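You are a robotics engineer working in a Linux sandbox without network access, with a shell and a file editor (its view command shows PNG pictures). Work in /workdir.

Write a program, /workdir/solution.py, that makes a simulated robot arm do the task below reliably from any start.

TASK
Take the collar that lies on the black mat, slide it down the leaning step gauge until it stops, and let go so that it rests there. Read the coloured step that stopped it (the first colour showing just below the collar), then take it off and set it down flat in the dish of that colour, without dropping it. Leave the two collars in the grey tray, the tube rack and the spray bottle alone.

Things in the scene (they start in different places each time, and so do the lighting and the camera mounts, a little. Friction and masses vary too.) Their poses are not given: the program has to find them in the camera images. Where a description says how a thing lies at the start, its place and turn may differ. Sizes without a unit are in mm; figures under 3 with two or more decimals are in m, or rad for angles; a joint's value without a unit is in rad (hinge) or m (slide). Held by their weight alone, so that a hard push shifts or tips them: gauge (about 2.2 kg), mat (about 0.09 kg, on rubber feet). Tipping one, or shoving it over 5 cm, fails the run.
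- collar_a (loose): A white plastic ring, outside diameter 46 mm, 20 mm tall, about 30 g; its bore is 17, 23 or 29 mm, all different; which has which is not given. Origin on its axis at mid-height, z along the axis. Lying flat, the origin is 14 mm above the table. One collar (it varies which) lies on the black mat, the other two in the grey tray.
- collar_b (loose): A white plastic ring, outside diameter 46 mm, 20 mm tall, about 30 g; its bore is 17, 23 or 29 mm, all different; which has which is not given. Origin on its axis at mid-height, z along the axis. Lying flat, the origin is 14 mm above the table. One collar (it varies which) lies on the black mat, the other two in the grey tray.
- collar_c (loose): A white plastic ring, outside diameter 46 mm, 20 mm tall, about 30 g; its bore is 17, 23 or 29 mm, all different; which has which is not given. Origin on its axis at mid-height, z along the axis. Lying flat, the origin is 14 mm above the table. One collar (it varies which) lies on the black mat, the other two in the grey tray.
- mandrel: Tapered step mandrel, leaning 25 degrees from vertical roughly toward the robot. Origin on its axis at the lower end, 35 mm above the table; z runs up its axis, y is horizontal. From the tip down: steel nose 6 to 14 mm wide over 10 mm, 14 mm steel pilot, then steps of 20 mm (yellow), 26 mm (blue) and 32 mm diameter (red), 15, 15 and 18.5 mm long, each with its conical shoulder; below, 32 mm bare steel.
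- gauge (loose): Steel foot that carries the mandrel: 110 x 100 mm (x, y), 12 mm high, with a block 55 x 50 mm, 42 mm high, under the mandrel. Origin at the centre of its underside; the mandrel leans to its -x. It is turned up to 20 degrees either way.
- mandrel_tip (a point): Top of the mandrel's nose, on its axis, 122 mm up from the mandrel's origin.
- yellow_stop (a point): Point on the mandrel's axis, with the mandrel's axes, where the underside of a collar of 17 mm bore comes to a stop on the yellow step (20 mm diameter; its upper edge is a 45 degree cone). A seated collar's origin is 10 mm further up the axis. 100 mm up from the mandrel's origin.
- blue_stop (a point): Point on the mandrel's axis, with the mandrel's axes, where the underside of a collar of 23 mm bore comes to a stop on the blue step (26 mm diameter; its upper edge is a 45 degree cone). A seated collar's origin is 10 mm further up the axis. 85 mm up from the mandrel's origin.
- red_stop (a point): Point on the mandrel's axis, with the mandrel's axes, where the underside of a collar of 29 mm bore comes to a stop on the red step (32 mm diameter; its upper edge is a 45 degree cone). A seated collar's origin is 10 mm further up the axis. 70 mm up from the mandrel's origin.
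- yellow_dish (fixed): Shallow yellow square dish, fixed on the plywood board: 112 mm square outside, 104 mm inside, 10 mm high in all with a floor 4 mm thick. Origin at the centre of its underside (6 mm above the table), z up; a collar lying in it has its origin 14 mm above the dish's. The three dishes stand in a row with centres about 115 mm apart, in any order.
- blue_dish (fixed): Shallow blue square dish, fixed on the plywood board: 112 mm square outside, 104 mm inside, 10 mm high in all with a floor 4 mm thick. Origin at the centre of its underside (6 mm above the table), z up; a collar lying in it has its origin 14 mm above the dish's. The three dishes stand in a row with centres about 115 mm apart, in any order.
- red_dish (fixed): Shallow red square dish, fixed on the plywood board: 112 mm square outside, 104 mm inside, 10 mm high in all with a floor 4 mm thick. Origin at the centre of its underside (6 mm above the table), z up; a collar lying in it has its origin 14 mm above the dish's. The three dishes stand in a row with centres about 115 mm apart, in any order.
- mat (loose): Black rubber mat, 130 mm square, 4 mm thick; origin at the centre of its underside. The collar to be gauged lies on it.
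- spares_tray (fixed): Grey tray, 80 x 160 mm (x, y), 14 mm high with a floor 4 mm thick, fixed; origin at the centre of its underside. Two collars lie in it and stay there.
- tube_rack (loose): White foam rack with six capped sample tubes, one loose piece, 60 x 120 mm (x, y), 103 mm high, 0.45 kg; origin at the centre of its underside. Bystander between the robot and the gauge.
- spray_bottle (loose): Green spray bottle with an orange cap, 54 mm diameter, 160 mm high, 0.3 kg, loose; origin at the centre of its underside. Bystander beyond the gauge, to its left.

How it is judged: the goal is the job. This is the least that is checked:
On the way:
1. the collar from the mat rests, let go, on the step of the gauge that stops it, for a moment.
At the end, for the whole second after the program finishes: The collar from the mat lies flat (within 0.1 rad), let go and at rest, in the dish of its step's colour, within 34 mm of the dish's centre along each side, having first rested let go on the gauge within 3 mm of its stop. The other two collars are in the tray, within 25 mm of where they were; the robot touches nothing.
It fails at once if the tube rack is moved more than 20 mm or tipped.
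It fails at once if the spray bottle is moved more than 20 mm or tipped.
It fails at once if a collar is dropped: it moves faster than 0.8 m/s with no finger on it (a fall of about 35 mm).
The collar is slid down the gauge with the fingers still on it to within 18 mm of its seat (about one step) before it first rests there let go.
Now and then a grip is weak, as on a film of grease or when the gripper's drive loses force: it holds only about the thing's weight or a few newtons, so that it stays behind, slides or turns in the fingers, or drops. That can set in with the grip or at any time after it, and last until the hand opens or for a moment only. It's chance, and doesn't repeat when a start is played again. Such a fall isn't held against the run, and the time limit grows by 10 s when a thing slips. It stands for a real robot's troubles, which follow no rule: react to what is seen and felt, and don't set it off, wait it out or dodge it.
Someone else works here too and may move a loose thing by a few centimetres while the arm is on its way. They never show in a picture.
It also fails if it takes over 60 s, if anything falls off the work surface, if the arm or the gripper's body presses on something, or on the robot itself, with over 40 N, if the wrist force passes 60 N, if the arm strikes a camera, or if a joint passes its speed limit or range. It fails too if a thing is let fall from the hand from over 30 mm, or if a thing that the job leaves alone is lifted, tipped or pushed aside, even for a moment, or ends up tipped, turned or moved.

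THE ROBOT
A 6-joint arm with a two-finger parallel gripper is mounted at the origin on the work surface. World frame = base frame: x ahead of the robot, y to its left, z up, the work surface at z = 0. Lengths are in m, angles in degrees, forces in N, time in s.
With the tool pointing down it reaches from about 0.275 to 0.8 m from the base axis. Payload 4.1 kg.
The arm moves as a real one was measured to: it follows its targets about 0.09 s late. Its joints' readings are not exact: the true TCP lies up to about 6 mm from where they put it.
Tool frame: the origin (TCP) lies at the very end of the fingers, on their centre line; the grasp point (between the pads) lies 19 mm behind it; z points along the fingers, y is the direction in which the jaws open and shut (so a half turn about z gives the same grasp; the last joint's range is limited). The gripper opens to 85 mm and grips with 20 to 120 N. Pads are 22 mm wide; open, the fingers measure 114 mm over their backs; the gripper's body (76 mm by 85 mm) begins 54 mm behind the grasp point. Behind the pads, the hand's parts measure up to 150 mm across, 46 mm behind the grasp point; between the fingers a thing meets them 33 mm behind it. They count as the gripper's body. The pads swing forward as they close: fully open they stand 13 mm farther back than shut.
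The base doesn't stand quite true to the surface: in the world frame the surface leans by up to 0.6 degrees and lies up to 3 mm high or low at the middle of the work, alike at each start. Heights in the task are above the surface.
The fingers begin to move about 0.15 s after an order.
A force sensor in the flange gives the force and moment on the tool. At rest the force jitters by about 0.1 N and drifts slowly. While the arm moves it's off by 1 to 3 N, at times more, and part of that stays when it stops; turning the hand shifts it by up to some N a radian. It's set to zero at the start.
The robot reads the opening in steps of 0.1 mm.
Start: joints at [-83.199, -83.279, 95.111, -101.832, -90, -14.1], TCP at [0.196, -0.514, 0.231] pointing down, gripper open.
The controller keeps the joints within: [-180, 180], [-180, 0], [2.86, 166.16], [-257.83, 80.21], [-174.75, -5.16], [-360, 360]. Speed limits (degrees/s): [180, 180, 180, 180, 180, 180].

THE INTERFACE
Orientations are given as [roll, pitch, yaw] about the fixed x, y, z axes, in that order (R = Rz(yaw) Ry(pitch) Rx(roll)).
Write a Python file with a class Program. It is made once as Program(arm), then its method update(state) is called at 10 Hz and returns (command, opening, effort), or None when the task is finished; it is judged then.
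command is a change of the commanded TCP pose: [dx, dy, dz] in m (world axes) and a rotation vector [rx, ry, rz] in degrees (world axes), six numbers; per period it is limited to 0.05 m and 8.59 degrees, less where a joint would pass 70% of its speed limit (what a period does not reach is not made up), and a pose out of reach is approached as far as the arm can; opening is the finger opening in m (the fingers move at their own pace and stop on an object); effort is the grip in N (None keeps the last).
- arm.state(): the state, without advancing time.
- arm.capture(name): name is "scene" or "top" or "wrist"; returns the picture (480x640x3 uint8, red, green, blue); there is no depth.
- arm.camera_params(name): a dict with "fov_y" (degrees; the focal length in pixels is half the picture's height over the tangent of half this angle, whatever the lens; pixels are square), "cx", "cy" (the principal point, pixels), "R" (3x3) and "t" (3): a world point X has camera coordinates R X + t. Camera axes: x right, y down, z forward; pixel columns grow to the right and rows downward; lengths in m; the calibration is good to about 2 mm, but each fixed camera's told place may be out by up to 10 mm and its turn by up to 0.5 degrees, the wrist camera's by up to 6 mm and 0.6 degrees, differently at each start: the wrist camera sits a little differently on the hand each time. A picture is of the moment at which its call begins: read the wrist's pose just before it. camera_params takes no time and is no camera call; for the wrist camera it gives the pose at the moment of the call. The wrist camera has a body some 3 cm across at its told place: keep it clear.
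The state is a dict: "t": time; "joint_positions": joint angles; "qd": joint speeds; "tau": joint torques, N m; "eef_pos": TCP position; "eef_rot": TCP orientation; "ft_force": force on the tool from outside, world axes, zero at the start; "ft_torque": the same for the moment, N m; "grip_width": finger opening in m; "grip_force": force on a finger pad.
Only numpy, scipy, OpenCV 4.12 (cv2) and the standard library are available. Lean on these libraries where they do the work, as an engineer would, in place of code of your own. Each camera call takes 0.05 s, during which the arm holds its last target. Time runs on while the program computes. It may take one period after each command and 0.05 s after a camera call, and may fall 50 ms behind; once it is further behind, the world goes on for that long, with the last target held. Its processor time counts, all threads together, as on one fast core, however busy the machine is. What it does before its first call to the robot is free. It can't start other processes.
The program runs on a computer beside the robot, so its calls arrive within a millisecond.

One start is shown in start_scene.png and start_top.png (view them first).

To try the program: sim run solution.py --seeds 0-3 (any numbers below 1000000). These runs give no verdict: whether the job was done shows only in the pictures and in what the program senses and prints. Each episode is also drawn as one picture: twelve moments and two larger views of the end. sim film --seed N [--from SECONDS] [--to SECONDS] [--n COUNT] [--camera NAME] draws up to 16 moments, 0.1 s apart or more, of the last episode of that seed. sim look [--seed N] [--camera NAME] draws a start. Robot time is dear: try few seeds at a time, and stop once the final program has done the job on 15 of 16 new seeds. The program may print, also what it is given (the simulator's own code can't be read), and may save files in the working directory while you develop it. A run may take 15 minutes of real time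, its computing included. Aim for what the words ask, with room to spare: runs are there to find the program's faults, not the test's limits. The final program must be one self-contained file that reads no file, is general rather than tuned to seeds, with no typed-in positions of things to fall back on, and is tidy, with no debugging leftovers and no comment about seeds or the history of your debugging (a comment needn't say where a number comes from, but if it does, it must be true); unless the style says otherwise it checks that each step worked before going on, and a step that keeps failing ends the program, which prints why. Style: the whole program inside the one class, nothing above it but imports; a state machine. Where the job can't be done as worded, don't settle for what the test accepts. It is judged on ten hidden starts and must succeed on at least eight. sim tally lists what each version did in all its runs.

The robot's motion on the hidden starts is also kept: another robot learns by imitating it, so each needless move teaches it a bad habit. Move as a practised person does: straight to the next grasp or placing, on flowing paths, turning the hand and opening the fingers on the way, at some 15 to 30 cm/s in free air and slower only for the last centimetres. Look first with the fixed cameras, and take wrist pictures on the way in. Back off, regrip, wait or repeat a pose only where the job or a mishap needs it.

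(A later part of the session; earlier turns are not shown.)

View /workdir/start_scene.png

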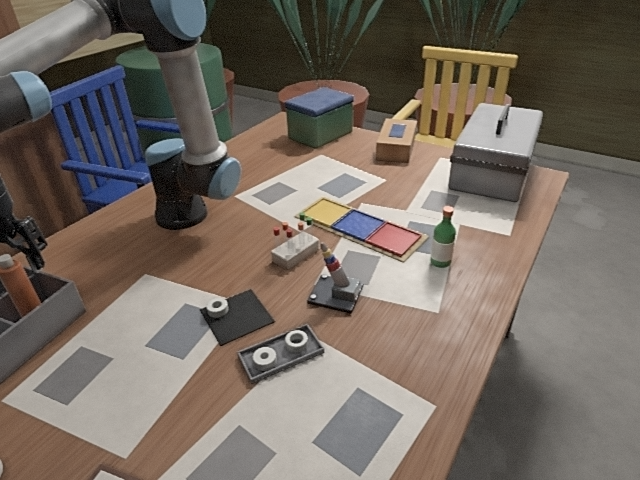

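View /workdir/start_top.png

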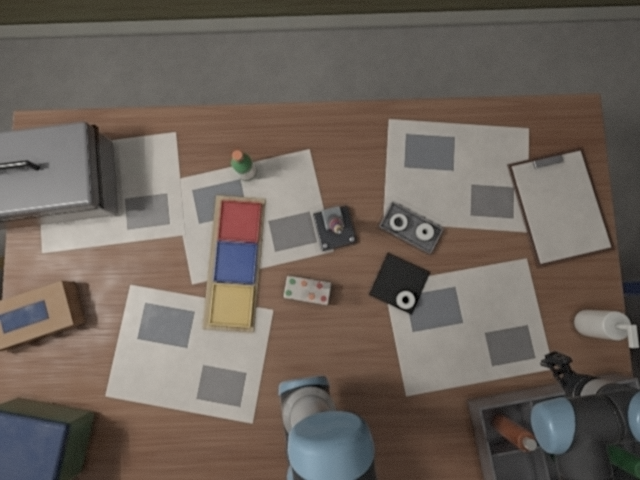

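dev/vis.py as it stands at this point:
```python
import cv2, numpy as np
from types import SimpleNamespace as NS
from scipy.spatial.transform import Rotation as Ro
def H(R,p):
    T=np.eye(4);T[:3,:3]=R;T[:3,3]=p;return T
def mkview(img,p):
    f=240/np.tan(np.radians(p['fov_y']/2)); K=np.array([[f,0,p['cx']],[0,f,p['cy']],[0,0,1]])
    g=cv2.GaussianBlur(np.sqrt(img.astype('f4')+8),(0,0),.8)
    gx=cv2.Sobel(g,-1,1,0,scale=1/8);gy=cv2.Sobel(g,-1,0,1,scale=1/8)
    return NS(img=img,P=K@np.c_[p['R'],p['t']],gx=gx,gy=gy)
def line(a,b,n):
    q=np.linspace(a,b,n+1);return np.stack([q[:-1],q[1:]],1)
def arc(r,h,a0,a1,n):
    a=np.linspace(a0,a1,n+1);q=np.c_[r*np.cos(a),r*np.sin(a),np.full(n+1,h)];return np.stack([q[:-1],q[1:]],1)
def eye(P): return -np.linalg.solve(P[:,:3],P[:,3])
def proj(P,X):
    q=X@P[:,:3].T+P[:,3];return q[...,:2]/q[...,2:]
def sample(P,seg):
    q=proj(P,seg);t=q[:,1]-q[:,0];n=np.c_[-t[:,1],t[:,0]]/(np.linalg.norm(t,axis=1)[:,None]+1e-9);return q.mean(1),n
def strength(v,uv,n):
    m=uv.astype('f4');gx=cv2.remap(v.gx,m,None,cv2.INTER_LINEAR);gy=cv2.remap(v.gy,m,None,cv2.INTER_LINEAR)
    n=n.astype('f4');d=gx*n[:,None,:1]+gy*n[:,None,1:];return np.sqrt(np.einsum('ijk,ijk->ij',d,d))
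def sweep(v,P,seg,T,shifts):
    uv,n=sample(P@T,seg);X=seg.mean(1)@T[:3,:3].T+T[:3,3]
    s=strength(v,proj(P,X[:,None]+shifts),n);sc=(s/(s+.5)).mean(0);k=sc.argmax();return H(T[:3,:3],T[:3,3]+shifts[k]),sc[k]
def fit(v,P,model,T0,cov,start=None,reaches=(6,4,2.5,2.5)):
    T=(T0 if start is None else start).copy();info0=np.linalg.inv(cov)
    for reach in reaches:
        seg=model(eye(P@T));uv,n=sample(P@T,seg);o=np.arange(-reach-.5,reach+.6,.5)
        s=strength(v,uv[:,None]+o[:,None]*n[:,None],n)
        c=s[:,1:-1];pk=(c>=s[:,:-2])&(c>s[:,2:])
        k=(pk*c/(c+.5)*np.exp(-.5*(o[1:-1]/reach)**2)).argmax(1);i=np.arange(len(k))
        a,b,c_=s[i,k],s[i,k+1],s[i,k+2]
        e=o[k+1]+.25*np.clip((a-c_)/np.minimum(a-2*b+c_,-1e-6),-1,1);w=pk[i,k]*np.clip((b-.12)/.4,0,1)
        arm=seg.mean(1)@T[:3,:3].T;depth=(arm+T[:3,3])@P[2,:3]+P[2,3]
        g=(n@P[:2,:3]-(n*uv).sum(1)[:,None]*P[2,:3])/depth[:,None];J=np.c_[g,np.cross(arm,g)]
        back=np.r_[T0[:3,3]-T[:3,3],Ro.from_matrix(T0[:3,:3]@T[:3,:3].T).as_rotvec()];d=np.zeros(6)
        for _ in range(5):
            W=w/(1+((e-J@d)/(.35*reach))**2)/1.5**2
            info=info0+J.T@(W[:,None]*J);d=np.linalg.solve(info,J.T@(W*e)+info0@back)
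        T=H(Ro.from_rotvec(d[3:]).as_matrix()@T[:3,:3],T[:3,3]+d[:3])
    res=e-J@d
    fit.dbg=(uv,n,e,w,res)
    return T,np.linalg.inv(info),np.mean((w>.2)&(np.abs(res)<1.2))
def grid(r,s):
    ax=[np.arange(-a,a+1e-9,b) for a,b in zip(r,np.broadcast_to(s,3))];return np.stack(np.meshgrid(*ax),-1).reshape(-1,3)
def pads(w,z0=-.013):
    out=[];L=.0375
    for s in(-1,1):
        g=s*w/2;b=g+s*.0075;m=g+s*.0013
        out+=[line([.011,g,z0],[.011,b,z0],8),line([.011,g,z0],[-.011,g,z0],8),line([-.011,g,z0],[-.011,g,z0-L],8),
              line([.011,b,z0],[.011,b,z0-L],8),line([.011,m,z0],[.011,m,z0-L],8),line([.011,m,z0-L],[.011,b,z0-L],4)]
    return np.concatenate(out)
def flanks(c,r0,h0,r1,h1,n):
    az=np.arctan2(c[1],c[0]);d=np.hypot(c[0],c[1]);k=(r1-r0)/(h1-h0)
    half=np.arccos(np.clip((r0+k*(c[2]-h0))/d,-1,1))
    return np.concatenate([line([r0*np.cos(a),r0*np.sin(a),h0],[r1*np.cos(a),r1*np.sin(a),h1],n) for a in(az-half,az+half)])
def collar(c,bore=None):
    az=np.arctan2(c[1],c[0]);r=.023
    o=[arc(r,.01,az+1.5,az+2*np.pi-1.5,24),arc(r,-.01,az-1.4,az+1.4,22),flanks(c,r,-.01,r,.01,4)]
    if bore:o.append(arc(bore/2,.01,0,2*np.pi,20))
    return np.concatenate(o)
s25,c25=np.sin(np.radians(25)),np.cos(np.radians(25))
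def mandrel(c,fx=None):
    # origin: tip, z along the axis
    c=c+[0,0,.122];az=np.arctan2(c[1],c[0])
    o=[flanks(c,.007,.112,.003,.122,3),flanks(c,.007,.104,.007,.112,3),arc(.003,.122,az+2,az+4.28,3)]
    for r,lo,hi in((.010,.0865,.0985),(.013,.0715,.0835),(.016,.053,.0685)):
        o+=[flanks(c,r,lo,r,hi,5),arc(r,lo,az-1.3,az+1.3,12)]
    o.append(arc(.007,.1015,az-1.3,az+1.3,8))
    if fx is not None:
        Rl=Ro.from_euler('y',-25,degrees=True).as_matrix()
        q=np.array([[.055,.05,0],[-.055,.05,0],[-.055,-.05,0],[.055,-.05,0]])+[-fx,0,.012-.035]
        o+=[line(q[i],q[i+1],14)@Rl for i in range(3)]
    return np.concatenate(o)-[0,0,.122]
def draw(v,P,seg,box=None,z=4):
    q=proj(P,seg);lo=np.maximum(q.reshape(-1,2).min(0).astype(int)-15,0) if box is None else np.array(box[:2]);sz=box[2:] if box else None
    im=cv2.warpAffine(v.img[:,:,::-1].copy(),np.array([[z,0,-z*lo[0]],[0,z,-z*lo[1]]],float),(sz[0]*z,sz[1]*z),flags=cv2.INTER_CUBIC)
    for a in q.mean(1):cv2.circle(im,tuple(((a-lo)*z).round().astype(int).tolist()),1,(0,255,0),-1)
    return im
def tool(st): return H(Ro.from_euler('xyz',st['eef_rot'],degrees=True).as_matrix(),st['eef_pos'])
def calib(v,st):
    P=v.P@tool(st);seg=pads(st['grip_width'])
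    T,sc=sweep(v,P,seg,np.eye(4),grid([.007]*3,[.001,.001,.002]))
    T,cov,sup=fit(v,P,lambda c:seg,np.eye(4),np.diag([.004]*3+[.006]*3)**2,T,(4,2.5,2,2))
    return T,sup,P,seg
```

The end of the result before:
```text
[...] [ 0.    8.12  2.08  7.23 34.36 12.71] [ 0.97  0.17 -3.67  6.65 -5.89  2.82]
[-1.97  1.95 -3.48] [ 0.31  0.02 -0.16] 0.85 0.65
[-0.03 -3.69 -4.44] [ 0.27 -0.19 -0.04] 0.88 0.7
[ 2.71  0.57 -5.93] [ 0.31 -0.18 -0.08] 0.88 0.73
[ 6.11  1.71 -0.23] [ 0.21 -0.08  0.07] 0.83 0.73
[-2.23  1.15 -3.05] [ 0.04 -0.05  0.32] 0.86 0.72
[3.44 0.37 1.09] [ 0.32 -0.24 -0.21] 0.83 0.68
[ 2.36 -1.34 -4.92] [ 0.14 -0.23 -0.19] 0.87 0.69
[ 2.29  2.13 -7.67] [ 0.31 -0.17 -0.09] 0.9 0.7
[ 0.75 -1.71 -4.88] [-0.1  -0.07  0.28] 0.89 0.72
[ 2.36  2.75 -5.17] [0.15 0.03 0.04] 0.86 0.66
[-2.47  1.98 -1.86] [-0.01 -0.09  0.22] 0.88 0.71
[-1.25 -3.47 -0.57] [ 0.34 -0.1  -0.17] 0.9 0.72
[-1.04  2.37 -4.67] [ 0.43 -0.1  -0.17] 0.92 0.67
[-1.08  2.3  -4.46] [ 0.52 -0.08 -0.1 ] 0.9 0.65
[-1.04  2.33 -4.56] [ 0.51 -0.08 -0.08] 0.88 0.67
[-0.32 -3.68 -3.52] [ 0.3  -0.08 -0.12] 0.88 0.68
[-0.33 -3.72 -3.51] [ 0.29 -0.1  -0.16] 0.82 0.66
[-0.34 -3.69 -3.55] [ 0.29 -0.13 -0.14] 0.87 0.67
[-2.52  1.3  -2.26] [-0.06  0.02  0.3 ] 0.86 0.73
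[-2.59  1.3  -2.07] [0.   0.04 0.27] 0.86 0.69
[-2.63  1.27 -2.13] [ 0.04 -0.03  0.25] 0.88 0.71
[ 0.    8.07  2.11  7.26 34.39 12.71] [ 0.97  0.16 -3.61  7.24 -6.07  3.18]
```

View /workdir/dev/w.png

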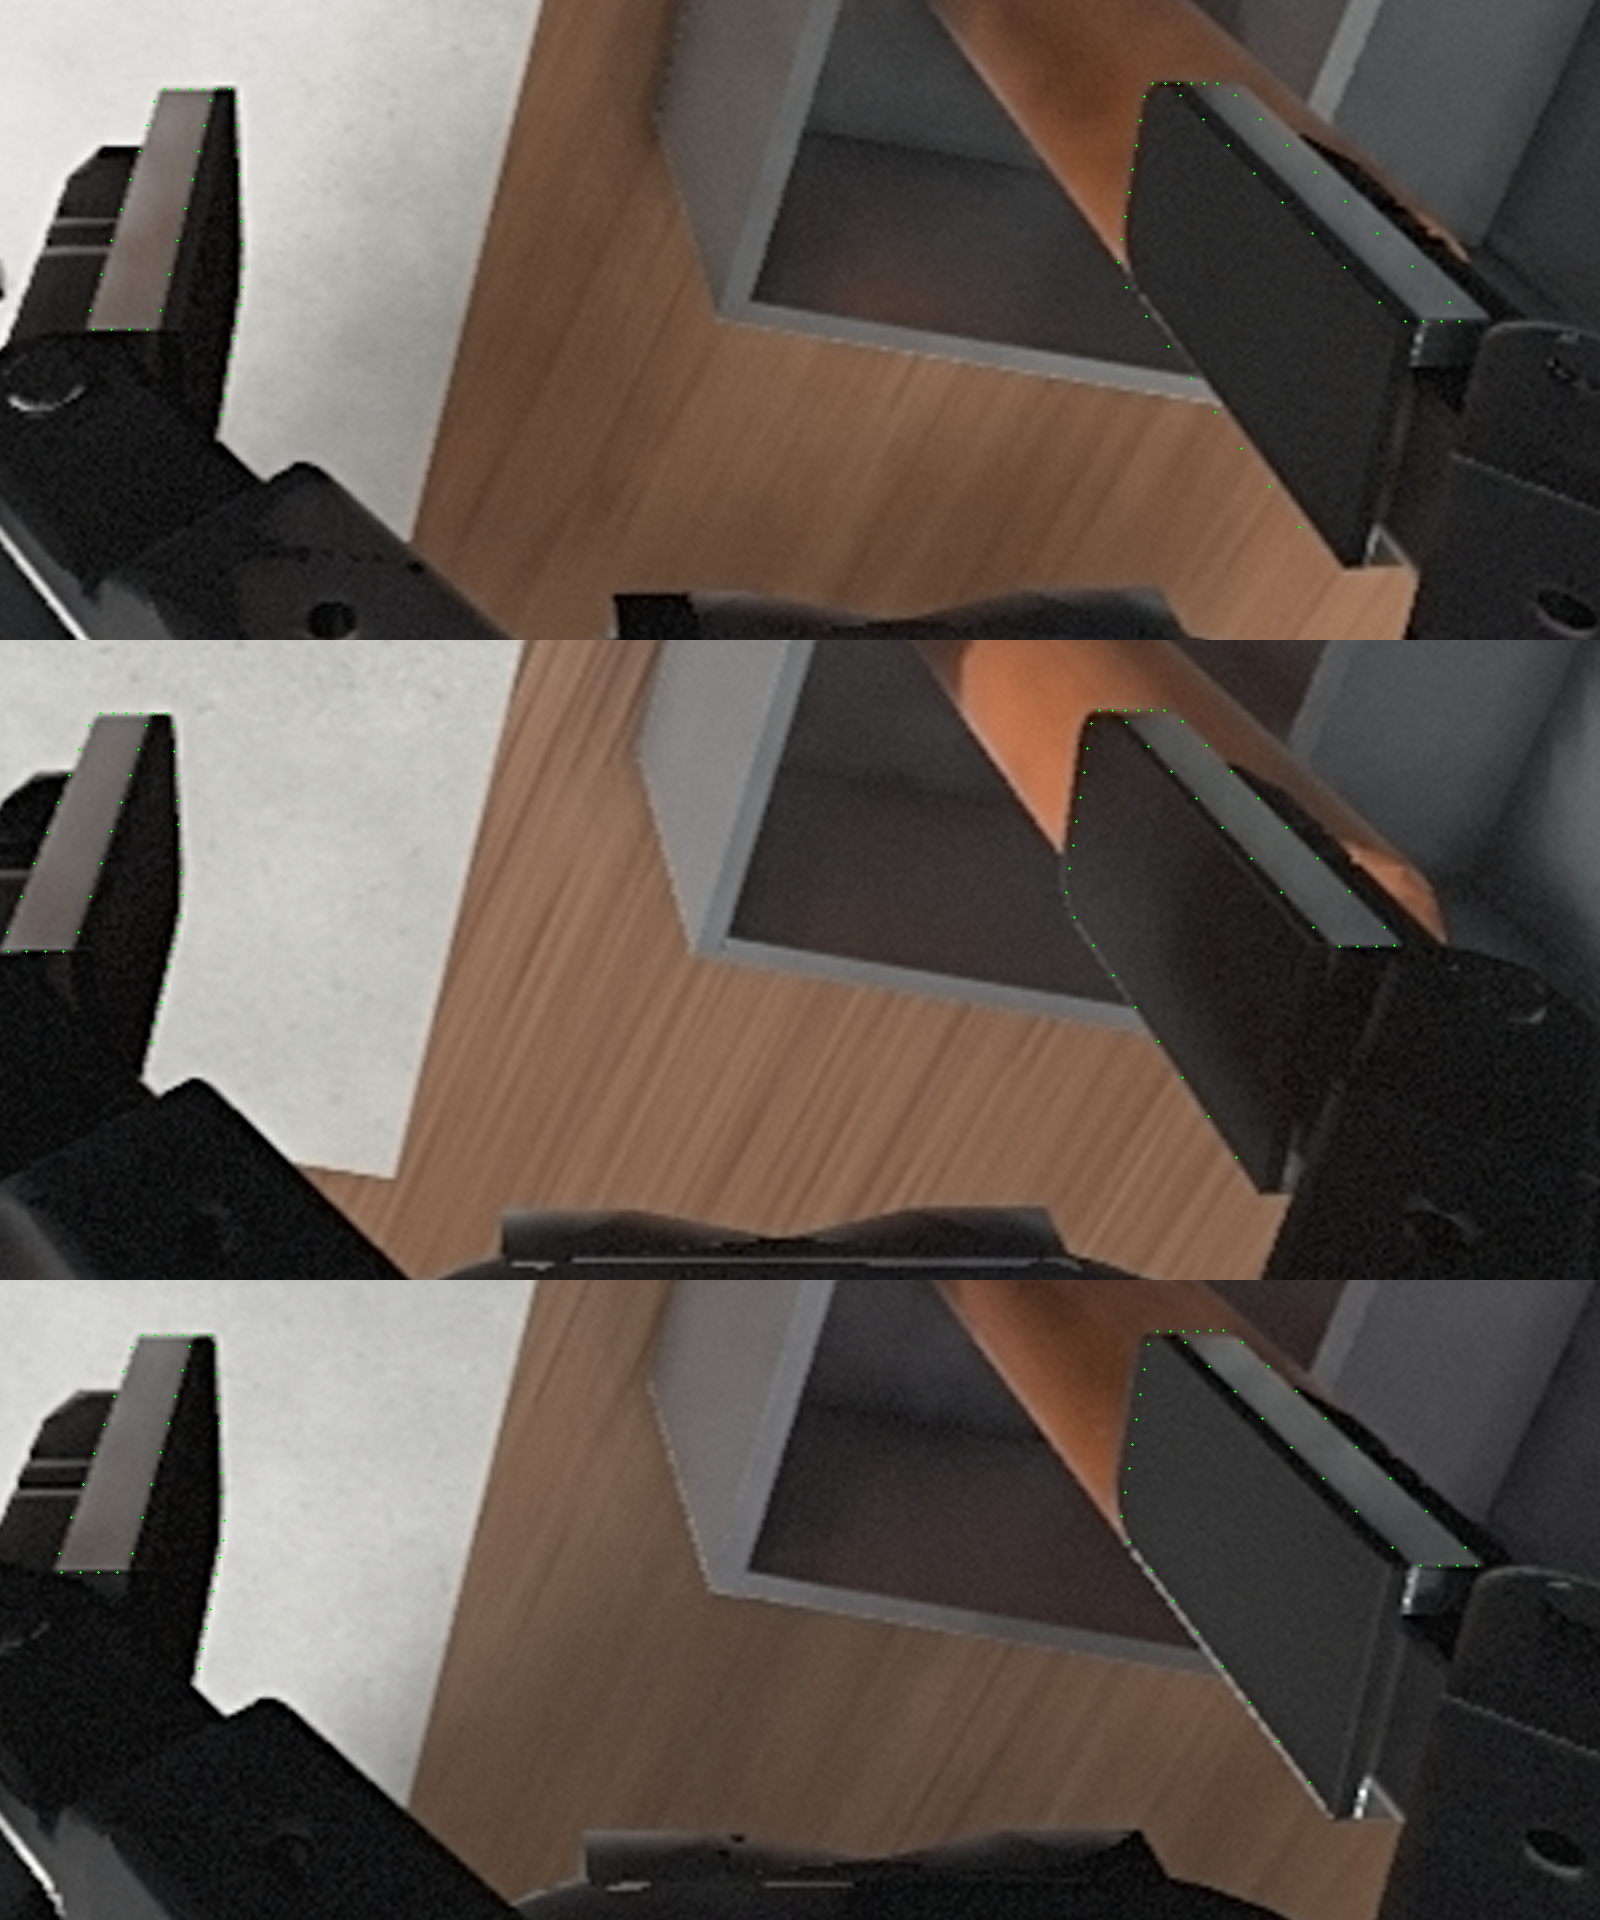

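```bash
cd /workdir; cat > dev/t3.py <<'E'
import sys;sys.path.insert(0,'dev')
from vis import *
import pickle,glob,time
from scipy.optimize import least_squares
np.set_printoptions(precision=2,suppress=True,linewidth=150)
def pads2(w,q):
    dg,xh,m_,b_,L,z46,z60,toe=q*1e-3;out=[];z0=-.013 if w>.08 else z60 if w>.05 else z46
    for s in(-1,1):
        g=s*(w/2+dg);b=g+s*b_;m=g+s*m_
        o=np.concatenate([line([xh,g,z0],[xh,b,z0],6),line([xh,g,z0],[-xh,g,z0],8),line([-xh,g,z0],[-xh,g,z0-(.02 if s<0 else .034)],8),
              line([xh,b,z0],[xh,b,z0-L],8),line([xh,m,z0],[xh,m,z0-L],8),line([xh,m,z0-L],[xh,b,z0-L],4)])
        o[...,1]+=s*toe*(o[...,2]-z0)/.035*(w>.08);out.append(o)
    return np.concatenate(out)
V=[]
for k in range(3):
  pics=pickle.load(open('data/e1_%02d.pkl'%k,'rb'))[1]
  for i in (4,6,8,13,16,20,26,31,32,33):
    _,st,p,im=pics[i];v=mkview(im,p);V.append((k,v,v.P@tool(st),st['grip_width']))
q=np.array([1,10.8,2,7.3,35.3,-3,-6,0.])
for it in range(3):
    M=[];ims=[];x0=np.zeros((3,6))
    for k,v,P,w in V:
        seg=pads2(w,q);T,sc=sweep(v,P,seg,np.eye(4),grid([.008]*3,[.001,.001,.002]))
        T,cov,sup=fit(v,P,lambda c:seg,np.eye(4),np.diag([.004]*3+[.006]*3)**2,T,(4,3,3))
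        uv,n,e,wt,res=fit.dbg;M.append((k,w,P,uv+e[:,None]*n,n,wt));x0[k,:3]=T[:3,3]*1e3
        ims.append(draw(v,P@T,seg,[210,290,400,160]))
        if it==2:print(k,w,T[:3,3]*1e3,Ro.from_matrix(T[:3,:3]).as_rotvec(degrees=True),round(sup,2),round(sc,2))
    def f(x):
        Y=x[8:].reshape(-1,6)*1e-3;r=[Y[:,3:].ravel()/.006*2]
        for (k,w,P,t,n,wt) in M:
            y=Y[k];r+=[((proj(P@H(Ro.from_rotvec(y[3:]).as_matrix(),y[:3]),pads2(w,x[:8]).mean(1))-t)*n).sum(1)*wt]
        return np.concatenate(r)
    x=least_squares(f,np.r_[q,x0.ravel()],loss='soft_l1',f_scale=.7,max_nfev=15).x;q=x[:8];print(q,x[8:].reshape(-1,6))
cv2.imwrite('dev/w.png',np.vstack([ims[1],ims[4],ims[9]]))
E
python3 dev/t3.py
```

```text
[-0.41 10.21  2.17  7.3  34.12 -2.57 -5.2  -0.18] [[-2.64  1.97 -5.42 20.32 -2.16  5.08]
 [-1.86 -4.02 -4.71 15.51 -2.37  4.81]
 [-4.1   0.98 -3.1   8.06  0.23 11.99]]
[-0.38 10.19  2.19  7.34 34.15 -2.53 -5.19 -0.21] [[-2.75  1.98 -5.15 21.53 -1.38  5.95]
 [-1.95 -4.   -4.52 16.04 -2.69  5.31]
 [-4.18  1.01 -2.92  8.6   0.54 12.55]]
0 0.085 [-3.57  2.02 -3.88] [ 0.43  0.1  -0.24] 0.73 0.65
0 0.085 [-3.59  2.02 -3.91] [ 0.42  0.1  -0.14] 0.82 0.65
0 0.085 [-3.48  2.04 -4.04] [ 0.42  0.16 -0.09] 0.83 0.67
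0 0.045968 [-3.24  2.59 -4.29] [ 0.34 -0.03 -0.19] 0.89 0.73
0 0.045968 [-3.25  2.54 -4.23] [ 0.34 -0.   -0.17] 0.89 0.71
0 0.045968 [-3.14  2.53 -4.4 ] [ 0.3   0.04 -0.07] 0.83 0.67
0 0.045968 [-3.27  2.55 -4.15] [ 0.33 -0.04 -0.23] 0.9 0.72
0 0.059976 [-2.83  2.16 -4.96] [ 0.54 -0.1  -0.01] 0.73 0.71
0 0.059976 [-2.82  2.14 -4.99] [ 0.55 -0.1  -0.01] 0.71 0.72
0 0.059976 [-2.82  2.15 -4.95] [ 0.55 -0.11 -0.01] 0.7 0.72
1 0.085 [-2.15 -3.84 -4.06] [ 0.39 -0.06 -0.11] 0.93 0.7
1 0.085 [-2.16 -3.87 -4.05] [ 0.37 -0.06 -0.14] 0.86 0.69
1 0.085 [-2.15 -3.84 -4.11] [ 0.38 -0.09 -0.12] 0.86 0.7
1 0.045968 [-1.95 -3.8  -4.46] [ 0.37 -0.08  0.06] 0.93 0.69
1 0.045968 [-1.87 -3.84 -4.68] [0.38 0.05 0.11] 0.88 0.66
1 0.045968 [-1.83 -3.79 -4.23] [0.19 0.01 0.42] 0.9 0.64
1 0.045968 [-1.88 -3.86 -4.53] [ 0.4  -0.03  0.02] 0.83 0.71
1 0.059976 [-1.98 -3.83 -4.4 ] [ 0.33 -0.13  0.03] 0.96 0.73
1 0.059976 [-2.   -3.81 -4.38] [ 0.31 -0.11  0.05] 0.94 0.72
1 0.059976 [-2.01 -3.83 -4.34] [ 0.32 -0.13  0.04] 0.94 0.72
2 0.085 [-4.31  1.08 -2.75] [0.07 0.08 0.34] 0.88 0.7
2 0.085 [-4.38  1.09 -2.55] [0.09 0.1  0.28] 0.88 0.7
2 0.085 [-4.41  1.07 -2.64] [0.12 0.01 0.3 ] 0.92 0.71
2 0.045968 [-4.42  1.23 -2.62] [ 0.11 -0.02  0.27] 0.95 0.79
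2 0.045968 [-4.54  1.31 -2.09] [ 0.06 -0.01  0.24] 0.96 0.79
2 0.045968 [-4.44  1.22 -2.6 ] [0.08 0.   0.33] 0.94 0.75
2 0.045968 [-4.48  1.3  -2.1 ] [0.   0.01 0.2 ] 0.99 0.69
2 0.059976 [-4.24  0.98 -2.75] [ 0.17 -0.07  0.33] 0.94 0.7
2 0.059976 [-4.15  0.98 -3.05] [0.2  0.01 0.42] 0.95 0.71
2 0.059976 [-4.15  0.98 -3.02] [0.2  0.01 0.41] 0.93 0.71
[-0.36 10.17  2.18  7.35 34.17 -2.52 -5.17 -0.21] [[-2.85  2.   -4.94 21.38 -0.73  6.18]
 [-2.   -3.99 -4.42 16.12 -2.65  5.43]
 [-4.23  1.03 -2.82  8.79  0.65 12.59]]
```

```bash
cd /workdir; python3 - <<'E'
s=open('dev/vis.py').read()
a=s.index('def pads');b=s.index('def flanks')
s=s[:a]+'''def pads(w):
    out=[];L=.0342;xh=.0102;z0=np.interp(w,[.046,.06,.085],[-.0025,-.0052,-.013])
    for s in(-1,1):
        g=s*(w/2-.0003);b=g+s*.0073;m=g+s*.0022
        out+=[line([xh,g,z0],[xh,b,z0],6),line([xh,g,z0],[-xh,g,z0],8),line([-xh,g,z0],[-xh,g,z0-(.02 if s<0 else .034)],8),
              line([xh,b,z0],[xh,b,z0-L],8),line([xh,m,z0],[xh,m,z0-L],8),line([xh,m,z0-L],[xh,b,z0-L],4)]
    return np.concatenate(out)
'''+s[b:]
open('dev/vis.py','w').write(s)
E
cat > dev/t4.py <<'E'
import sys;sys.path.insert(0,'dev')
from vis import *
import pickle,glob,time
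np.set_printoptions(precision=2,suppress=True,linewidth=150)
ims=[]
for k in range(3):
  _,pics,info=pickle.load(open('data/e1_%02d.pkl'%k,'rb'));c,g=info[:2]
  v=mkview(pics[6][3],pics[6][2]);Tc=calib(v,pics[6][1])[0];print('cal',Tc[:3,3]*1e3,'top',c[:2]*1e3,g[1:3]*1e3)
  for i in range(2,17):
    _,st,p,im=pics[i];v=mkview(im,p);B=tool(st);P=v.P@B@Tc@np.linalg.inv(B)
    T0=H(np.eye(3),[*c[:2],.014]);T,sc=sweep(v,P,collar(eye(P@T0)),T0,grid([.03,.03,0],[.0015,.0015,1]))
    T,cov,sup=fit(v,P,collar,T0,np.diag([.05,.05,.01,.005,.005,.001])**2,T)
    bs=[sweep(v,P,arc(b/2,.01,0,6.283,24),T,np.zeros((1,3)))[1] for b in(.017,.023,.029)]
    print(k,i,T[:3,3]*1e3,np.sqrt(np.diag(cov))[:3]*1e3,round(sup,2),round(sc,2),np.array(bs))
    if i==8:ims.append(draw(v,P@T,collar(eye(P@T)),[270,170,160,160]))
  for i in range(16,24):
    _,st,p,im=pics[i];v=mkview(im,p);B=tool(st);P=v.P@B@Tc@np.linalg.inv(B);best=[]
    for yaw in(-15,0,15):
        R=Ro.from_euler('yz',[-25,yaw],degrees=True).as_matrix();T0=H(R,np.array([*g[1:3],.112])+R[:,2]*.037)
        T,sc=sweep(v,P,mandrel(eye(P@T0)),T0,grid([.03,.03,0],[.001,.001,1]));best.append((sc,T))
    sc,T=max(best,key=lambda b:b[0]);C=np.diag([.05,.05,.01,.005,.005,.3])**2
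    T1,cov,sup=fit(v,P,mandrel,T,C)
    y=lambda T:np.degrees(np.arctan2(-T[1,2],-T[0,2])).round(1)
    fs=np.arange(0,.04,.001);ss=[sweep(v,P,mandrel(eye(P@T1),f),T1,np.zeros((1,3)))[1] for f in fs]
    print(k,i,T1[:3,3]*1e3,y(T1),np.sqrt(np.diag(cov))[[0,1,2,5]]*1e3,round(sup,2),round(sc,2),fs[np.argmax(ss)])
    if i==20:ims.append(draw(v,P@T1,mandrel(eye(P@T1),fs[np.argmax(ss)]),[270,50,160,240]))
cv2.imwrite('dev/w.png',np.vstack([np.hstack(ims[0::2]),np.hstack(ims[1::2])]))
E
python3 dev/t4.py
```

View /workdir/dev/w.png

```text
cal [-3.84  1.98 -3.56] top [ 370. -272.] [551.  11.]
0 2 [ 372.95 -259.91    6.76] [0.84 2.4  2.75] 0.96 0.79 [0.46 0.86 0.49]
0 3 [ 372.04 -261.13    7.03] [0.44 1.81 2.15] 0.96 0.75 [0.35 0.85 0.46]
0 4 [ 370.61 -264.      8.88] [0.22 1.19 1.53] 0.98 0.74 [0.28 0.84 0.3 ]
0 5 [ 369.54 -266.45   10.32] [0.38 0.71 1.05] 1.0 0.75 [0.24 0.81 0.24]
0 6 [ 368.44 -268.05   10.85] [0.54 0.4  0.75] 0.98 0.72 [0.28 0.73 0.17]
0 7 [ 367.79 -269.     11.21] [0.63 0.28 0.64] 0.85 0.72 [0.38 0.64 0.14]
0 8 [ 367.75 -269.11   11.21] [0.63 0.27 0.63] 0.94 0.71 [0.32 0.62 0.14]
0 9 [ 367.87 -269.14   11.09] [0.64 0.27 0.68] 0.94 0.72 [0.39 0.66 0.15]
0 10 [ 368.57 -269.42   10.  ] [0.71 0.23 1.12] 1.0 0.75 [0.35 0.79 0.15]
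0 11 [ 369.29 -269.72    9.38] [0.8  0.23 1.89] 1.0 0.82 [0.45 0.84 0.16]
0 12 [ 369.23 -269.75    8.52] [0.82 0.25 2.3 ] 1.0 0.83 [0.53 0.85 0.19]
0 13 [ 369.21 -269.83    8.43] [0.82 0.25 2.29] 1.0 0.83 [0.53 0.85 0.19]
0 14 [ 369.27 -269.82    8.31] [0.84 0.26 2.32] 1.0 0.84 [0.5  0.85 0.17]
0 15 [ 368.94 -270.89    7.79] [0.98 0.45 2.39] 0.98 0.86 [0.55 0.82 0.23]
0 16 [ 368.61 -273.07    7.12] [1.17 0.91 2.38] 1.0 0.86 [0.4  0.8  0.31]
0 16 [514.86 -28.39 154.35] 14.3 [ 0.36  2.28  2.93 52.11] 0.42 0.31 0.007
0 17 [539.5   14.22 139.31] -17.7 [ 0.19  0.85  1.75 22.09] 0.87 0.59 0.021
0 18 [539.19  11.69 139.53] -17.9 [ 0.29  0.34  1.84 20.85] 0.84 0.6 0.021
0 19 [538.91   9.93 138.91] -16.5 [ 0.44  0.38  1.97 22.13] 0.9 0.62 0.021
0 20 [539.2    9.82 140.44] -17.2 [ 0.48  0.46  1.96 23.  ] 0.89 0.63 0.02
0 21 [539.03   9.58 139.86] -16.4 [ 0.47  0.49  1.95 23.11] 0.82 0.62 0.021
0 22 [539.24   8.49 139.44] -15.6 [ 0.44  0.78  1.89 24.25] 0.88 0.65 0.02
0 23 [539.94   6.77 139.46] -15.4 [ 0.42  1.63  2.09 33.94] 0.9 0.62 0.021
cal [-2.19 -3.84 -4.  ] top [ 352. -342.] [542.  71.]
1 2 [ 359.69 -346.06    5.88] [0.75 1.7  2.62] 1.0 0.81 [0.87 0.39 0.05]
1 3 [ 358.9  -347.02    6.94] [0.4  1.32 2.08] 1.0 0.8 [0.86 0.32 0.05]
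1 4 [ 357.94 -347.91    7.92] [0.21 0.89 1.5 ] 0.98 0.77 [0.84 0.17 0.04]
1 5 [ 356.8  -349.02    8.75] [0.35 0.54 1.02] 0.98 0.63 [0.76 0.13 0.04]
1 6 [ 355.48 -350.      9.3 ] [0.49 0.34 0.75] 0.87 0.61 [0.64 0.11 0.03]
1 7 [ 354.59 -350.66    9.71] [0.54 0.25 0.62] 0.91 0.6 [0.54 0.11 0.02]
1 8 [ 354.63 -350.81    9.85] [0.55 0.24 0.61] 0.85 0.6 [0.52 0.11 0.02]
1 9 [ 354.79 -350.98    9.7 ] [0.56 0.22 0.65] 0.91 0.61 [0.55 0.1  0.02]
1 10 [ 355.4  -351.66    8.28] [0.65 0.22 1.12] 0.96 0.7 [0.72 0.14 0.02]
1 11 [ 356.03 -352.46    6.65] [0.73 0.23 1.88] 0.98 0.78 [0.78 0.17 0.04]
1 12 [ 356.36 -352.9     6.22] [0.76 0.27 2.31] 0.98 0.81 [0.79 0.24 0.03]
1 13 [ 356.49 -352.94    6.53] [0.76 0.27 2.31] 0.98 0.82 [0.78 0.22 0.03]
1 14 [ 356.47 -353.02    6.22] [0.77 0.29 2.31] 1.0 0.82 [0.79 0.23 0.03]
1 15 [ 356.28 -354.84    5.59] [0.88 0.6  2.28] 1.0 0.83 [0.78 0.27 0.05]
1 16 [ 355.55 -358.75    3.9 ] [1.09 1.28 2.33] 0.96 0.76 [0.76 0.29 0.05]
1 16 [496.9   45.05 145.53] -15.0 [ 50.  50.  10. 300.] 0.0 0.0 0.018000000000000002
1 17 [514.02  83.83 141.08] 18.0 [ 0.39  3.26  3.94 47.5 ] 0.53 0.43 0.022
1 18 [515.01  80.65 143.99] 19.2 [ 0.4   0.73  1.81 22.59] 0.93 0.65 0.021
1 19 [515.59  80.24 144.13] 19.7 [ 0.48  0.28  1.72 19.68] 0.91 0.62 0.02
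1 20 [515.77  80.17 144.33] 19.8 [ 0.51  0.3   1.83 20.7 ] 0.9 0.61 0.02
1 21 [515.78  80.06 144.42] 20.0 [ 0.5   0.29  1.68 19.99] 0.93 0.61 0.02
1 22 [515.43  80.01 143.36] 18.7 [ 0.53  0.44  1.56 19.87] 0.96 0.64 0.02
1 23 [515.47  78.75 142.91] 20.1 [ 0.57  0.8   1.43 21.56] 0.93 0.66 0.019
cal [-4.35  1.13 -2.67] top [ 352. -428.] [605. -85.]
2 2 [ 349.84 -420.62    4.49] [0.61 1.15 2.54] 1.0 0.85 [0.87 0.27 0.06]
2 3 [ 349.09 -421.1     5.75] [0.31 0.92 2.  ] 1.0 0.79 [0.87 0.23 0.04]
2 4 [ 348.16 -421.93    7.23] [0.24 0.69 1.48] 0.98 0.8 [0.85 0.22 0.03]
2 5 [ 347.22 -422.83    8.69] [0.45 0.5  1.08] 0.94 0.77 [0.81 0.18 0.03]
2 6 [ 345.89 -423.51    9.41] [0.59 0.35 0.79] 0.93 0.71 [0.71 0.14 0.03]
2 7 [ 344.6  -423.89    9.67] [0.69 0.31 0.7 ] 0.83 0.64 [0.7  0.14 0.02]
2 8 [ 344.6 -424.     9.9] [0.69 0.31 0.69] 0.89 0.64 [0.7  0.13 0.02]
2 9 [ 344.66 -424.19   10.04] [0.7  0.3  0.74] 0.93 0.65 [0.71 0.13 0.03]
2 10 [ 345.68 -425.18    9.68] [0.75 0.25 1.15] 0.98 0.73 [0.8  0.13 0.02]
2 11 [ 346.5  -426.19    8.15] [0.86 0.24 1.95] 1.0 0.86 [0.85 0.18 0.03]
2 12 [ 346.62 -426.7     6.74] [0.87 0.25 2.36] 1.0 0.87 [0.86 0.25 0.03]
2 13 [ 347.07 -426.74    8.05] [0.87 0.25 2.36] 1.0 0.87 [0.86 0.21 0.03]
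2 14 [ 347.2 -426.4    7.6] [0.88 0.26 2.34] 1.0 0.86 [0.86 0.21 0.03]
2 15 [ 348.25 -426.82    9.53] [1.09 0.5  2.4 ] 1.0 0.85 [0.82 0.25 0.04]
2 16 [ 347.71 -428.66    8.24] [1.41 1.07 2.45] 1.0 0.85 [0.76 0.25 0.03]
2 16 [ 559.65 -103.96  145.54] -15.0 [  7.02   9.83   9.9  296.68] 0.0 0.01 0.028
2 17 [593.37 -73.84 135.26] -16.6 [ 0.41  1.34  2.08 27.54] 0.65 0.52 0.021
2 18 [592.87 -77.47 137.62] -18.3 [ 0.24  0.5   2.01 21.99] 0.75 0.55 0.02
2 19 [592.79 -79.7  140.16] -15.5 [ 0.43  0.35  1.96 22.41] 0.84 0.62 0.02
2 20 [592.35 -80.75 139.62] -13.6 [ 0.45  0.39  1.87 21.49] 0.93 0.65 0.019
2 21 [591.87 -80.89 138.38] -12.9 [ 0.45  0.46  2.   22.31] 0.87 0.64 0.02
2 22 [592.92 -79.29 142.8 ] -14.4 [ 0.36  1.04  2.21 27.41] 0.74 0.61 0.021
2 23 [593.5  -77.59 145.53] -13.1 [ 0.3   2.97  3.25 48.07] 0.61 0.43 0.019
```

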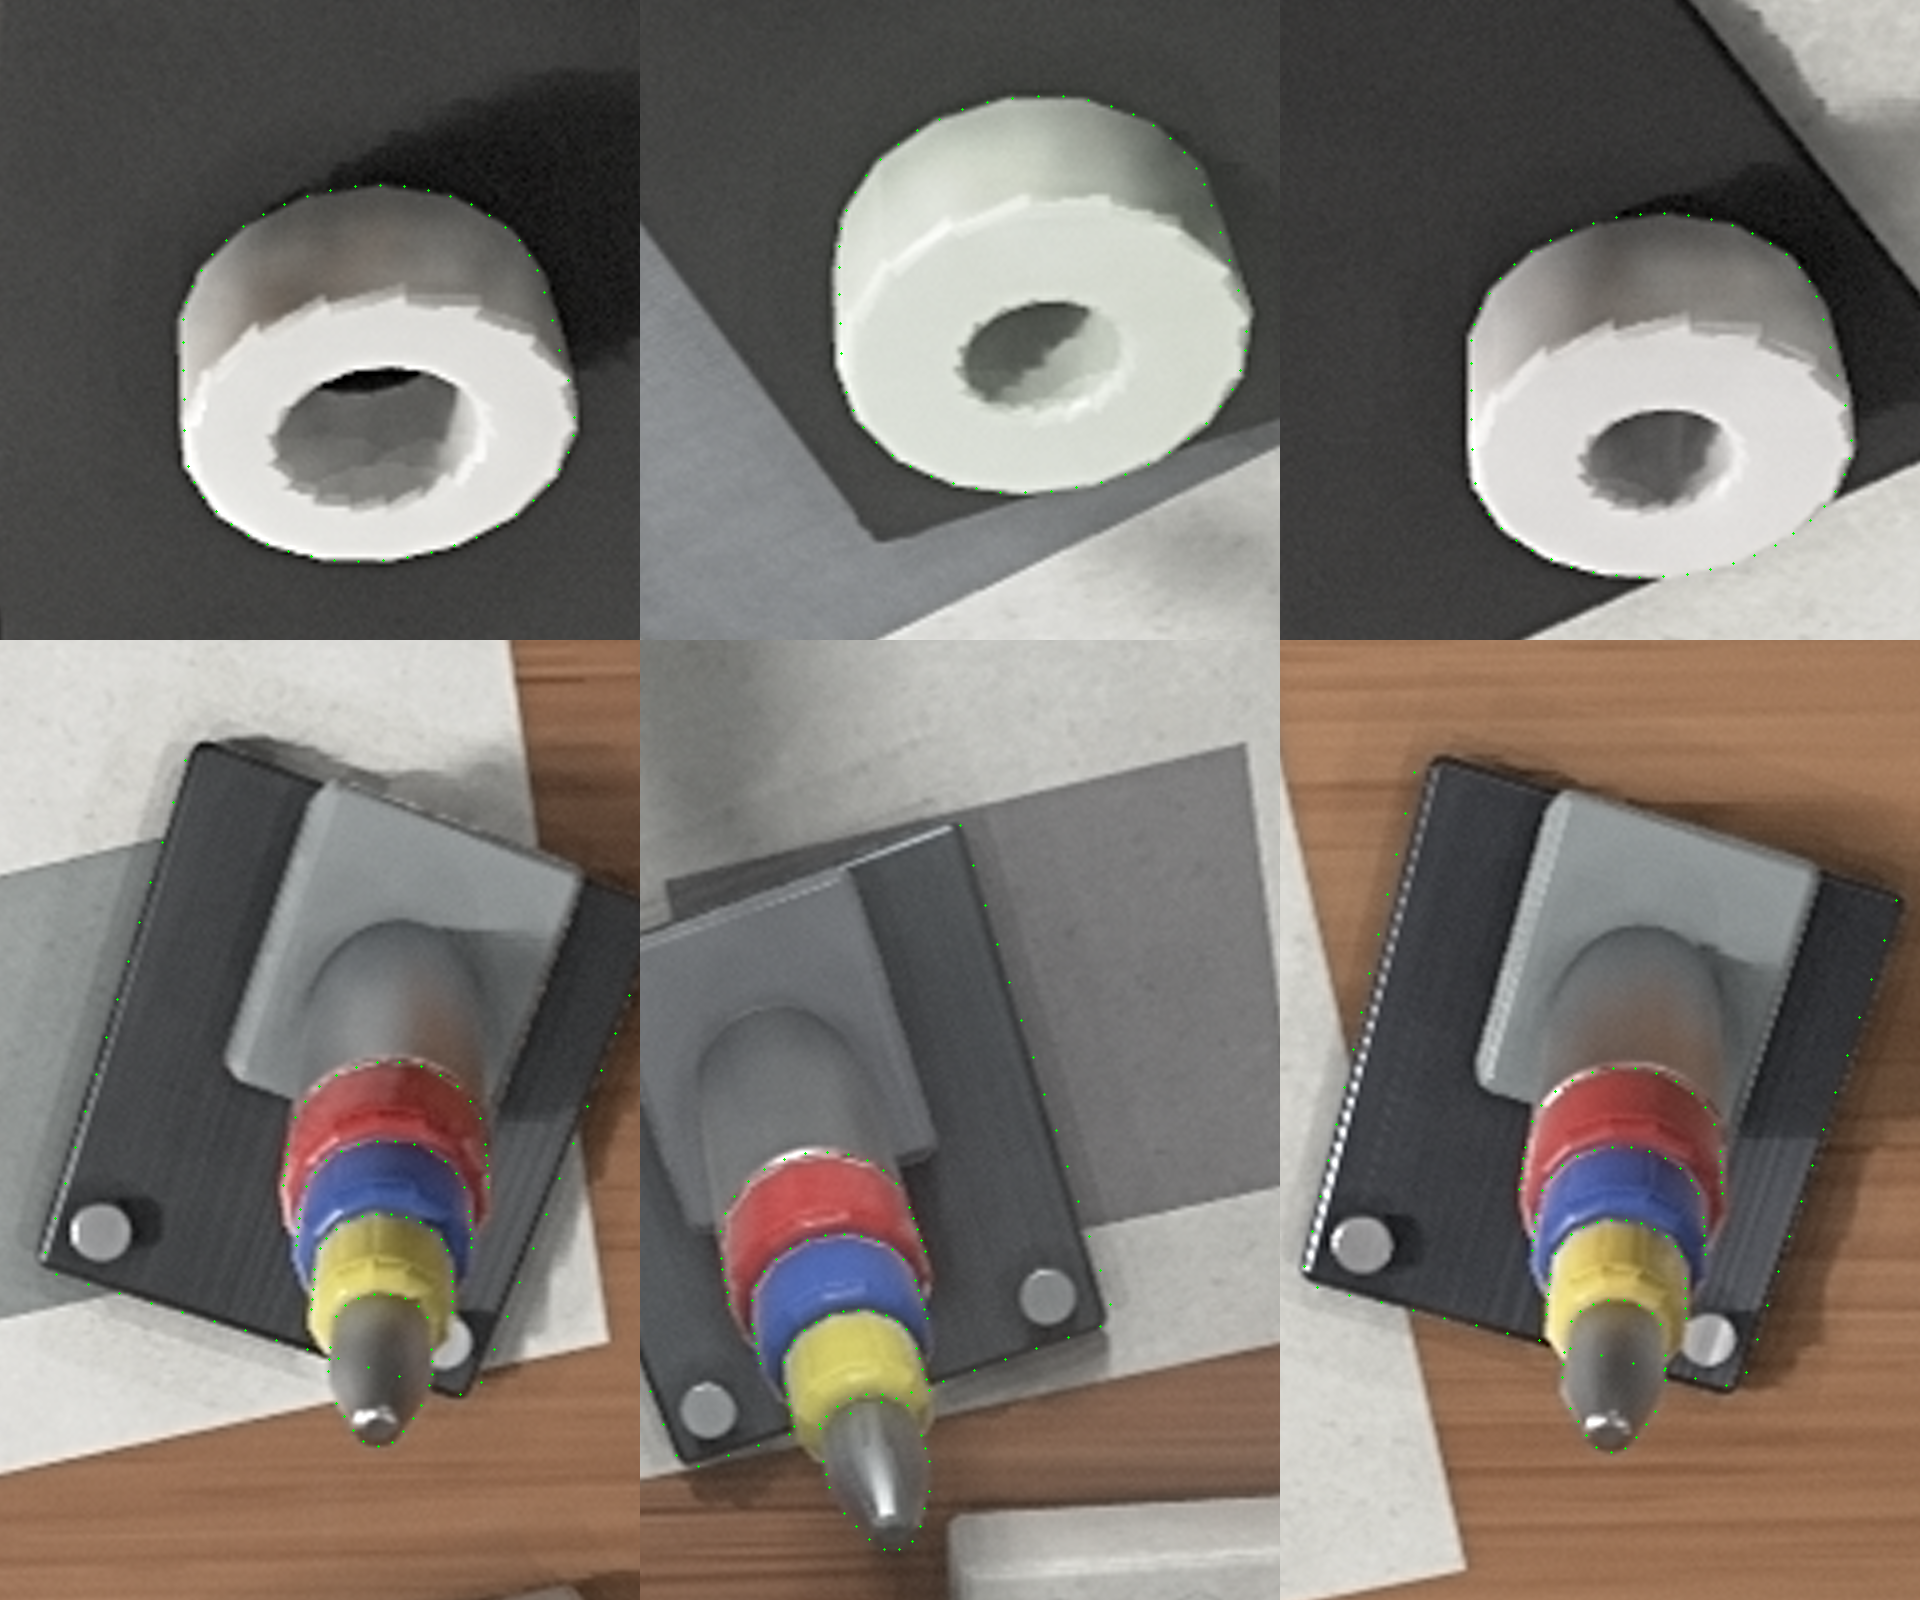

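```bash
cd /workdir; cat > dev/t5.py <<'E'
import sys;sys.path.insert(0,'dev')
from vis import *
import pickle,glob,time
from scipy.optimize import least_squares
np.set_printoptions(precision=2,suppress=True,linewidth=150)
M=[];X0=[]
for k in range(3):
  log,pics,info=pickle.load(open('data/e1_%02d.pkl'%k,'rb'));c,g=info[:2]
  v=mkview(pics[6][3],pics[6][2]);Tc=calib(v,pics[6][1])[0]
  ts=np.array([l[0]['t'] for l in log]);vel=np.gradient([l[0]['eef_pos'] for l in log],ts,axis=0)
  def add(kind,T,seg,v,B,st):
    uv,n,e,w,res=fit.dbg;M.append((k,kind,v.P@B,B,seg.mean(1),uv+e[:,None]*n,n,w*(abs(res)<1.5),vel[np.abs(ts-st['t']).argmin()]))
  for i in range(0,18):
    _,st,p,im=pics[i];v=mkview(im,p);B=tool(st);P=v.P@B@Tc@np.linalg.inv(B)
    T0=H(np.eye(3),[*c[:2],.014]);T,sc=sweep(v,P,collar(eye(P@T0)),T0,grid([.03,.03,0],[.0015,.0015,1]))
    T,cov,sup=fit(v,P,collar,T0,np.diag([.05,.05,.01,.005,.005,.001])**2,T)
    if sup>.8:add(0,T,collar(eye(P@T)),v,B,st);Tcol=T
    if i in(4,6,8):
      Tq,_,_,seg=calib(v,st);add(2,Tq,seg,v,B,st)
  for i in range(17,24):
    _,st,p,im=pics[i];v=mkview(im,p);B=tool(st);P=v.P@B@Tc@np.linalg.inv(B);best=[]
    for yaw in(-15,0,15):
        R=Ro.from_euler('yz',[-25,yaw],degrees=True).as_matrix();T0=H(R,np.array([*g[1:3],.112])+R[:,2]*.037)
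        T,sc=sweep(v,P,mandrel(eye(P@T0)),T0,grid([.03,.03,0],[.001,.001,1]));best.append((sc,T))
    sc,T=max(best,key=lambda b:b[0]);C=np.diag([.05,.05,.01,.005,.005,.3])**2
    T1,cov,sup=fit(v,P,mandrel,T,C)
    if sup>.7:add(1,T1,mandrel(eye(P@T1)),v,B,st);Tg=T1
  X0+=[*Tc[:3,3]*1e3,0,0,0,*Tcol[:3,3]*1e3,*Tg[:3,3]*1e3,np.degrees(np.arctan2(-Tg[1,2],-Tg[0,2]))]
def f(x,free,usef,parts=False):
    gl=x[:7]*free;Y=x[7:].reshape(3,-1);r=[x[:7]*1e-3,Y[:,3:6].ravel()/.5,Y[:,:3].ravel()/5]
    for k,kind,P,B,X,t,n,w,vel in M:
        y=Y[k];Tc=H(Ro.from_rotvec(y[3:6],degrees=True).as_matrix(),y[:3]*1e-3)
        if kind==0:T=np.linalg.inv(B)@H(np.eye(3)*(1+gl[1]/100),y[6:9]*1e-3+vel*gl[3]*1e-3)
        elif kind==1:T=np.linalg.inv(B)@H(Ro.from_euler('yz',[-25,y[12]],degrees=True).as_matrix()*(1+gl[2]/100),y[9:12]*1e-3+vel*gl[3]*1e-3)
        else:T=np.eye(4);w=w*usef
        q=proj(P@Tc@T,X)-[313,242];q=q*(1+gl[0]/100+gl[6]/100*(q**2).sum(1)[:,None]/381**2)+[313,242]+gl[4:6]
        r.append(((q-t)*n).sum(1)*w)
    return r if parts else np.concatenate(r)
for usef in(0,1):
 for free in([0,0,0,0,0,0,0],[1,0,0,0,0,0,0],[0,1,1,0,0,0,0],[0,1,1,1,0,0,0],[1,1,1,1,0,0,0],[1,1,1,1,1,1,1]):
    s=least_squares(f,np.r_[np.zeros(7),X0],args=(np.array(free),usef),max_nfev=12);print(usef,free,'rms',s.fun.std().round(3),s.x[:7]);print(s.x[7:].reshape(3,-1))
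E
python3 dev/t5.py
```

```text
0 [0, 0, 0, 0, 0, 0, 0] rms 0.673 [0. 0. 0. 0. 0. 0. 0.]
[[  -6.89    3.67    0.93    0.7    -0.2    -0.53  374.7  -270.81   15.67  543.6    12.02  149.15  -18.55]
 [  -6.55   -2.66    2.93    0.38   -0.09   -0.63  362.71 -353.75   15.83  520.02   81.39  150.17   18.7 ]
 [  -6.24    1.88    7.81   -0.08   -0.32   -0.2   352.23 -426.83   19.88  595.38  -79.12  152.66  -14.95]]
0 [1, 0, 0, 0, 0, 0, 0] rms 0.669 [ 0.6 -0.   0.  -0.  -0.   0.   0. ]
[[  -7.69    3.45    1.21    0.7    -0.06   -0.55  374.34 -270.91   14.47  543.8    11.79  148.01  -18.64]
 [  -7.18   -2.9     3.08    0.36    0.01   -0.65  362.26 -353.79   14.64  520.07   81.13  149.01   18.79]
 [  -7.29    1.72    7.57   -0.08   -0.14   -0.21  351.91 -426.88   18.1   595.77  -79.29  150.84  -15.02]]
0 [0, 1, 1, 0, 0, 0, 0] rms 0.514 [ 0.   -2.62 -1.55  0.    0.    0.    0.  ]
[[  -3.02    2.52   -2.08    0.54   -0.18   -0.59  371.79 -270.17   16.66  540.05   10.85  146.88  -17.94]
 [  -2.61   -3.45   -1.78    0.18   -0.09   -0.61  359.67 -352.42   15.86  516.73   80.77  146.74   19.07]
 [  -5.76    1.4    -1.91   -0.16    0.26   -0.21  350.01 -425.84   13.86  594.35  -79.61  142.27  -14.74]]
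0 [0, 1, 1, 1, 0, 0, 0] rms 0.502 [ 0.   -2.63 -1.44  1.36 -0.    0.   -0.  ]
[[  -2.86    2.66   -1.72    0.51   -0.23   -0.59  371.85 -270.07   17.02  539.89   10.87  147.22  -17.89]
 [  -2.23   -3.34   -1.11    0.15   -0.17   -0.61  359.71 -352.32   16.65  516.37   80.75  147.35   19.12]
 [  -5.34    1.55   -1.36   -0.19    0.18   -0.21  350.03 -425.68   14.59  594.    -79.57  142.87  -14.71]]
0 [1, 1, 1, 1, 0, 0, 0] rms 0.501 [ 0.18 -2.6  -1.46  1.45  0.   -0.    0.  ]
[[  -3.12    2.61   -1.59    0.5    -0.19   -0.59  371.78 -270.1    16.67  539.98   10.8   146.9   -17.9 ]
 [  -2.44   -3.39   -1.      0.15   -0.15   -0.62  359.61 -352.34   16.32  516.41   80.68  147.05   19.14]
 [  -5.67    1.51   -1.35   -0.19    0.23   -0.21  349.96 -425.7    14.1   594.13  -79.63  142.4   -14.72]]
0 [1, 1, 1, 1, 1, 1, 1] rms 0.499 [ 0.08 -2.54 -1.39  1.73 -1.42  1.53  0.21]
[[  -2.38    3.49   -0.44    0.38   -0.08   -0.62  372.14 -270.05   17.56  539.95   11.06  147.8   -18.  ]
 [  -2.     -2.58   -0.16    0.01    0.02   -0.64  360.   -352.36   16.72  516.63   80.85  147.63   19.04]
 [  -5.15    2.25   -0.48   -0.34    0.41   -0.24  350.23 -425.76   14.57  594.21  -79.55  142.9   -14.76]]
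1 [0, 0, 0, 0, 0, 0, 0] rms 0.856 [0. 0. 0. 0. 0. 0. 0.]
[[  -3.61    2.09   -3.89    0.52   -0.09   -0.58  371.22 -270.34   14.4   540.12   10.6   145.29  -18.44]
 [  -2.58   -3.79   -3.2     0.16   -0.05   -0.56  358.81 -352.26   14.11  516.2    80.28  145.63   19.32]
 [  -4.83    1.17   -1.72   -0.18    0.17   -0.23  349.13 -425.6    13.97  593.18  -79.73  142.79  -15.03]]
1 [1, 0, 0, 0, 0, 0, 0] rms 0.856 [-0.06 -0.   -0.   -0.   -0.    0.    0.  ]
[[  -3.59    2.09   -3.97    0.52   -0.1    -0.58  371.27 -270.36   14.45  540.14   10.59  145.33  -18.44]
 [  -2.56   -3.79   -3.28    0.16   -0.06   -0.56  358.85 -352.28   14.16  516.23   80.28  145.68   19.31]
 [  -4.81    1.17   -1.8    -0.18    0.16   -0.23  349.17 -425.62   14.02  593.21  -79.73  142.83  -15.02]]
1 [0, 1, 1, 0, 0, 0, 0] rms 0.609 [ 0.   -2.91 -1.66  0.    0.    0.    0.  ]
[[  -3.27    2.05   -4.48    0.48   -0.04   -0.58  371.28 -270.31   14.89  540.03   10.39  144.31  -17.86]
 [  -2.24   -3.83   -3.81    0.12   -0.02   -0.57  358.94 -352.26   14.73  516.3    80.42  144.92   19.27]
 [  -4.51    1.16   -2.35   -0.21    0.19   -0.2   349.27 -425.52   14.45  593.24  -79.79  142.14  -14.61]]
1 [0, 1, 1, 1, 0, 0, 0] rms 0.6 [ 0.   -2.92 -1.57  1.25  0.   -0.    0.  ]
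[[  -3.28    2.06   -4.47    0.46   -0.06   -0.6   371.32 -270.34   14.9   540.01   10.27  144.24  -17.84]
 [  -2.25   -3.82   -3.8     0.09   -0.03   -0.58  358.97 -352.28   14.76  516.23   80.3   144.79   19.34]
 [  -4.51    1.17   -2.36   -0.24    0.17   -0.21  349.3  -425.53   14.49  593.21  -79.9   142.03  -14.59]]
1 [1, 1, 1, 1, 0, 0, 0] rms 0.6 [ 0.07 -2.92 -1.58  1.29 -0.   -0.   -0.  ]
[[  -3.31    2.06   -4.38    0.46   -0.05   -0.6   371.26 -270.31   14.84  539.97   10.27  144.18  -17.84]
 [  -2.28   -3.82   -3.71    0.09   -0.03   -0.58  358.92 -352.26   14.71  516.2    80.3   144.73   19.35]
 [  -4.54    1.17   -2.27   -0.24    0.18   -0.21  349.25 -425.51   14.43  593.18  -79.9   141.97  -14.59]]
1 [1, 1, 1, 1, 1, 1, 1] rms 0.597 [-0.15 -2.87 -1.54  1.51 -0.53 -0.37  0.46]
[[  -3.45    2.25   -4.49    0.4    -0.11   -0.63  371.35 -270.44   14.98  540.06   10.2   144.32  -17.89]
 [  -2.41   -3.63   -3.85    0.03   -0.1    -0.62  359.05 -352.4    14.87  516.31   80.25  144.97   19.27]
 [  -4.69    1.36   -2.37   -0.28    0.12   -0.24  349.34 -425.65   14.58  593.3   -79.98  142.25  -14.66]]
```

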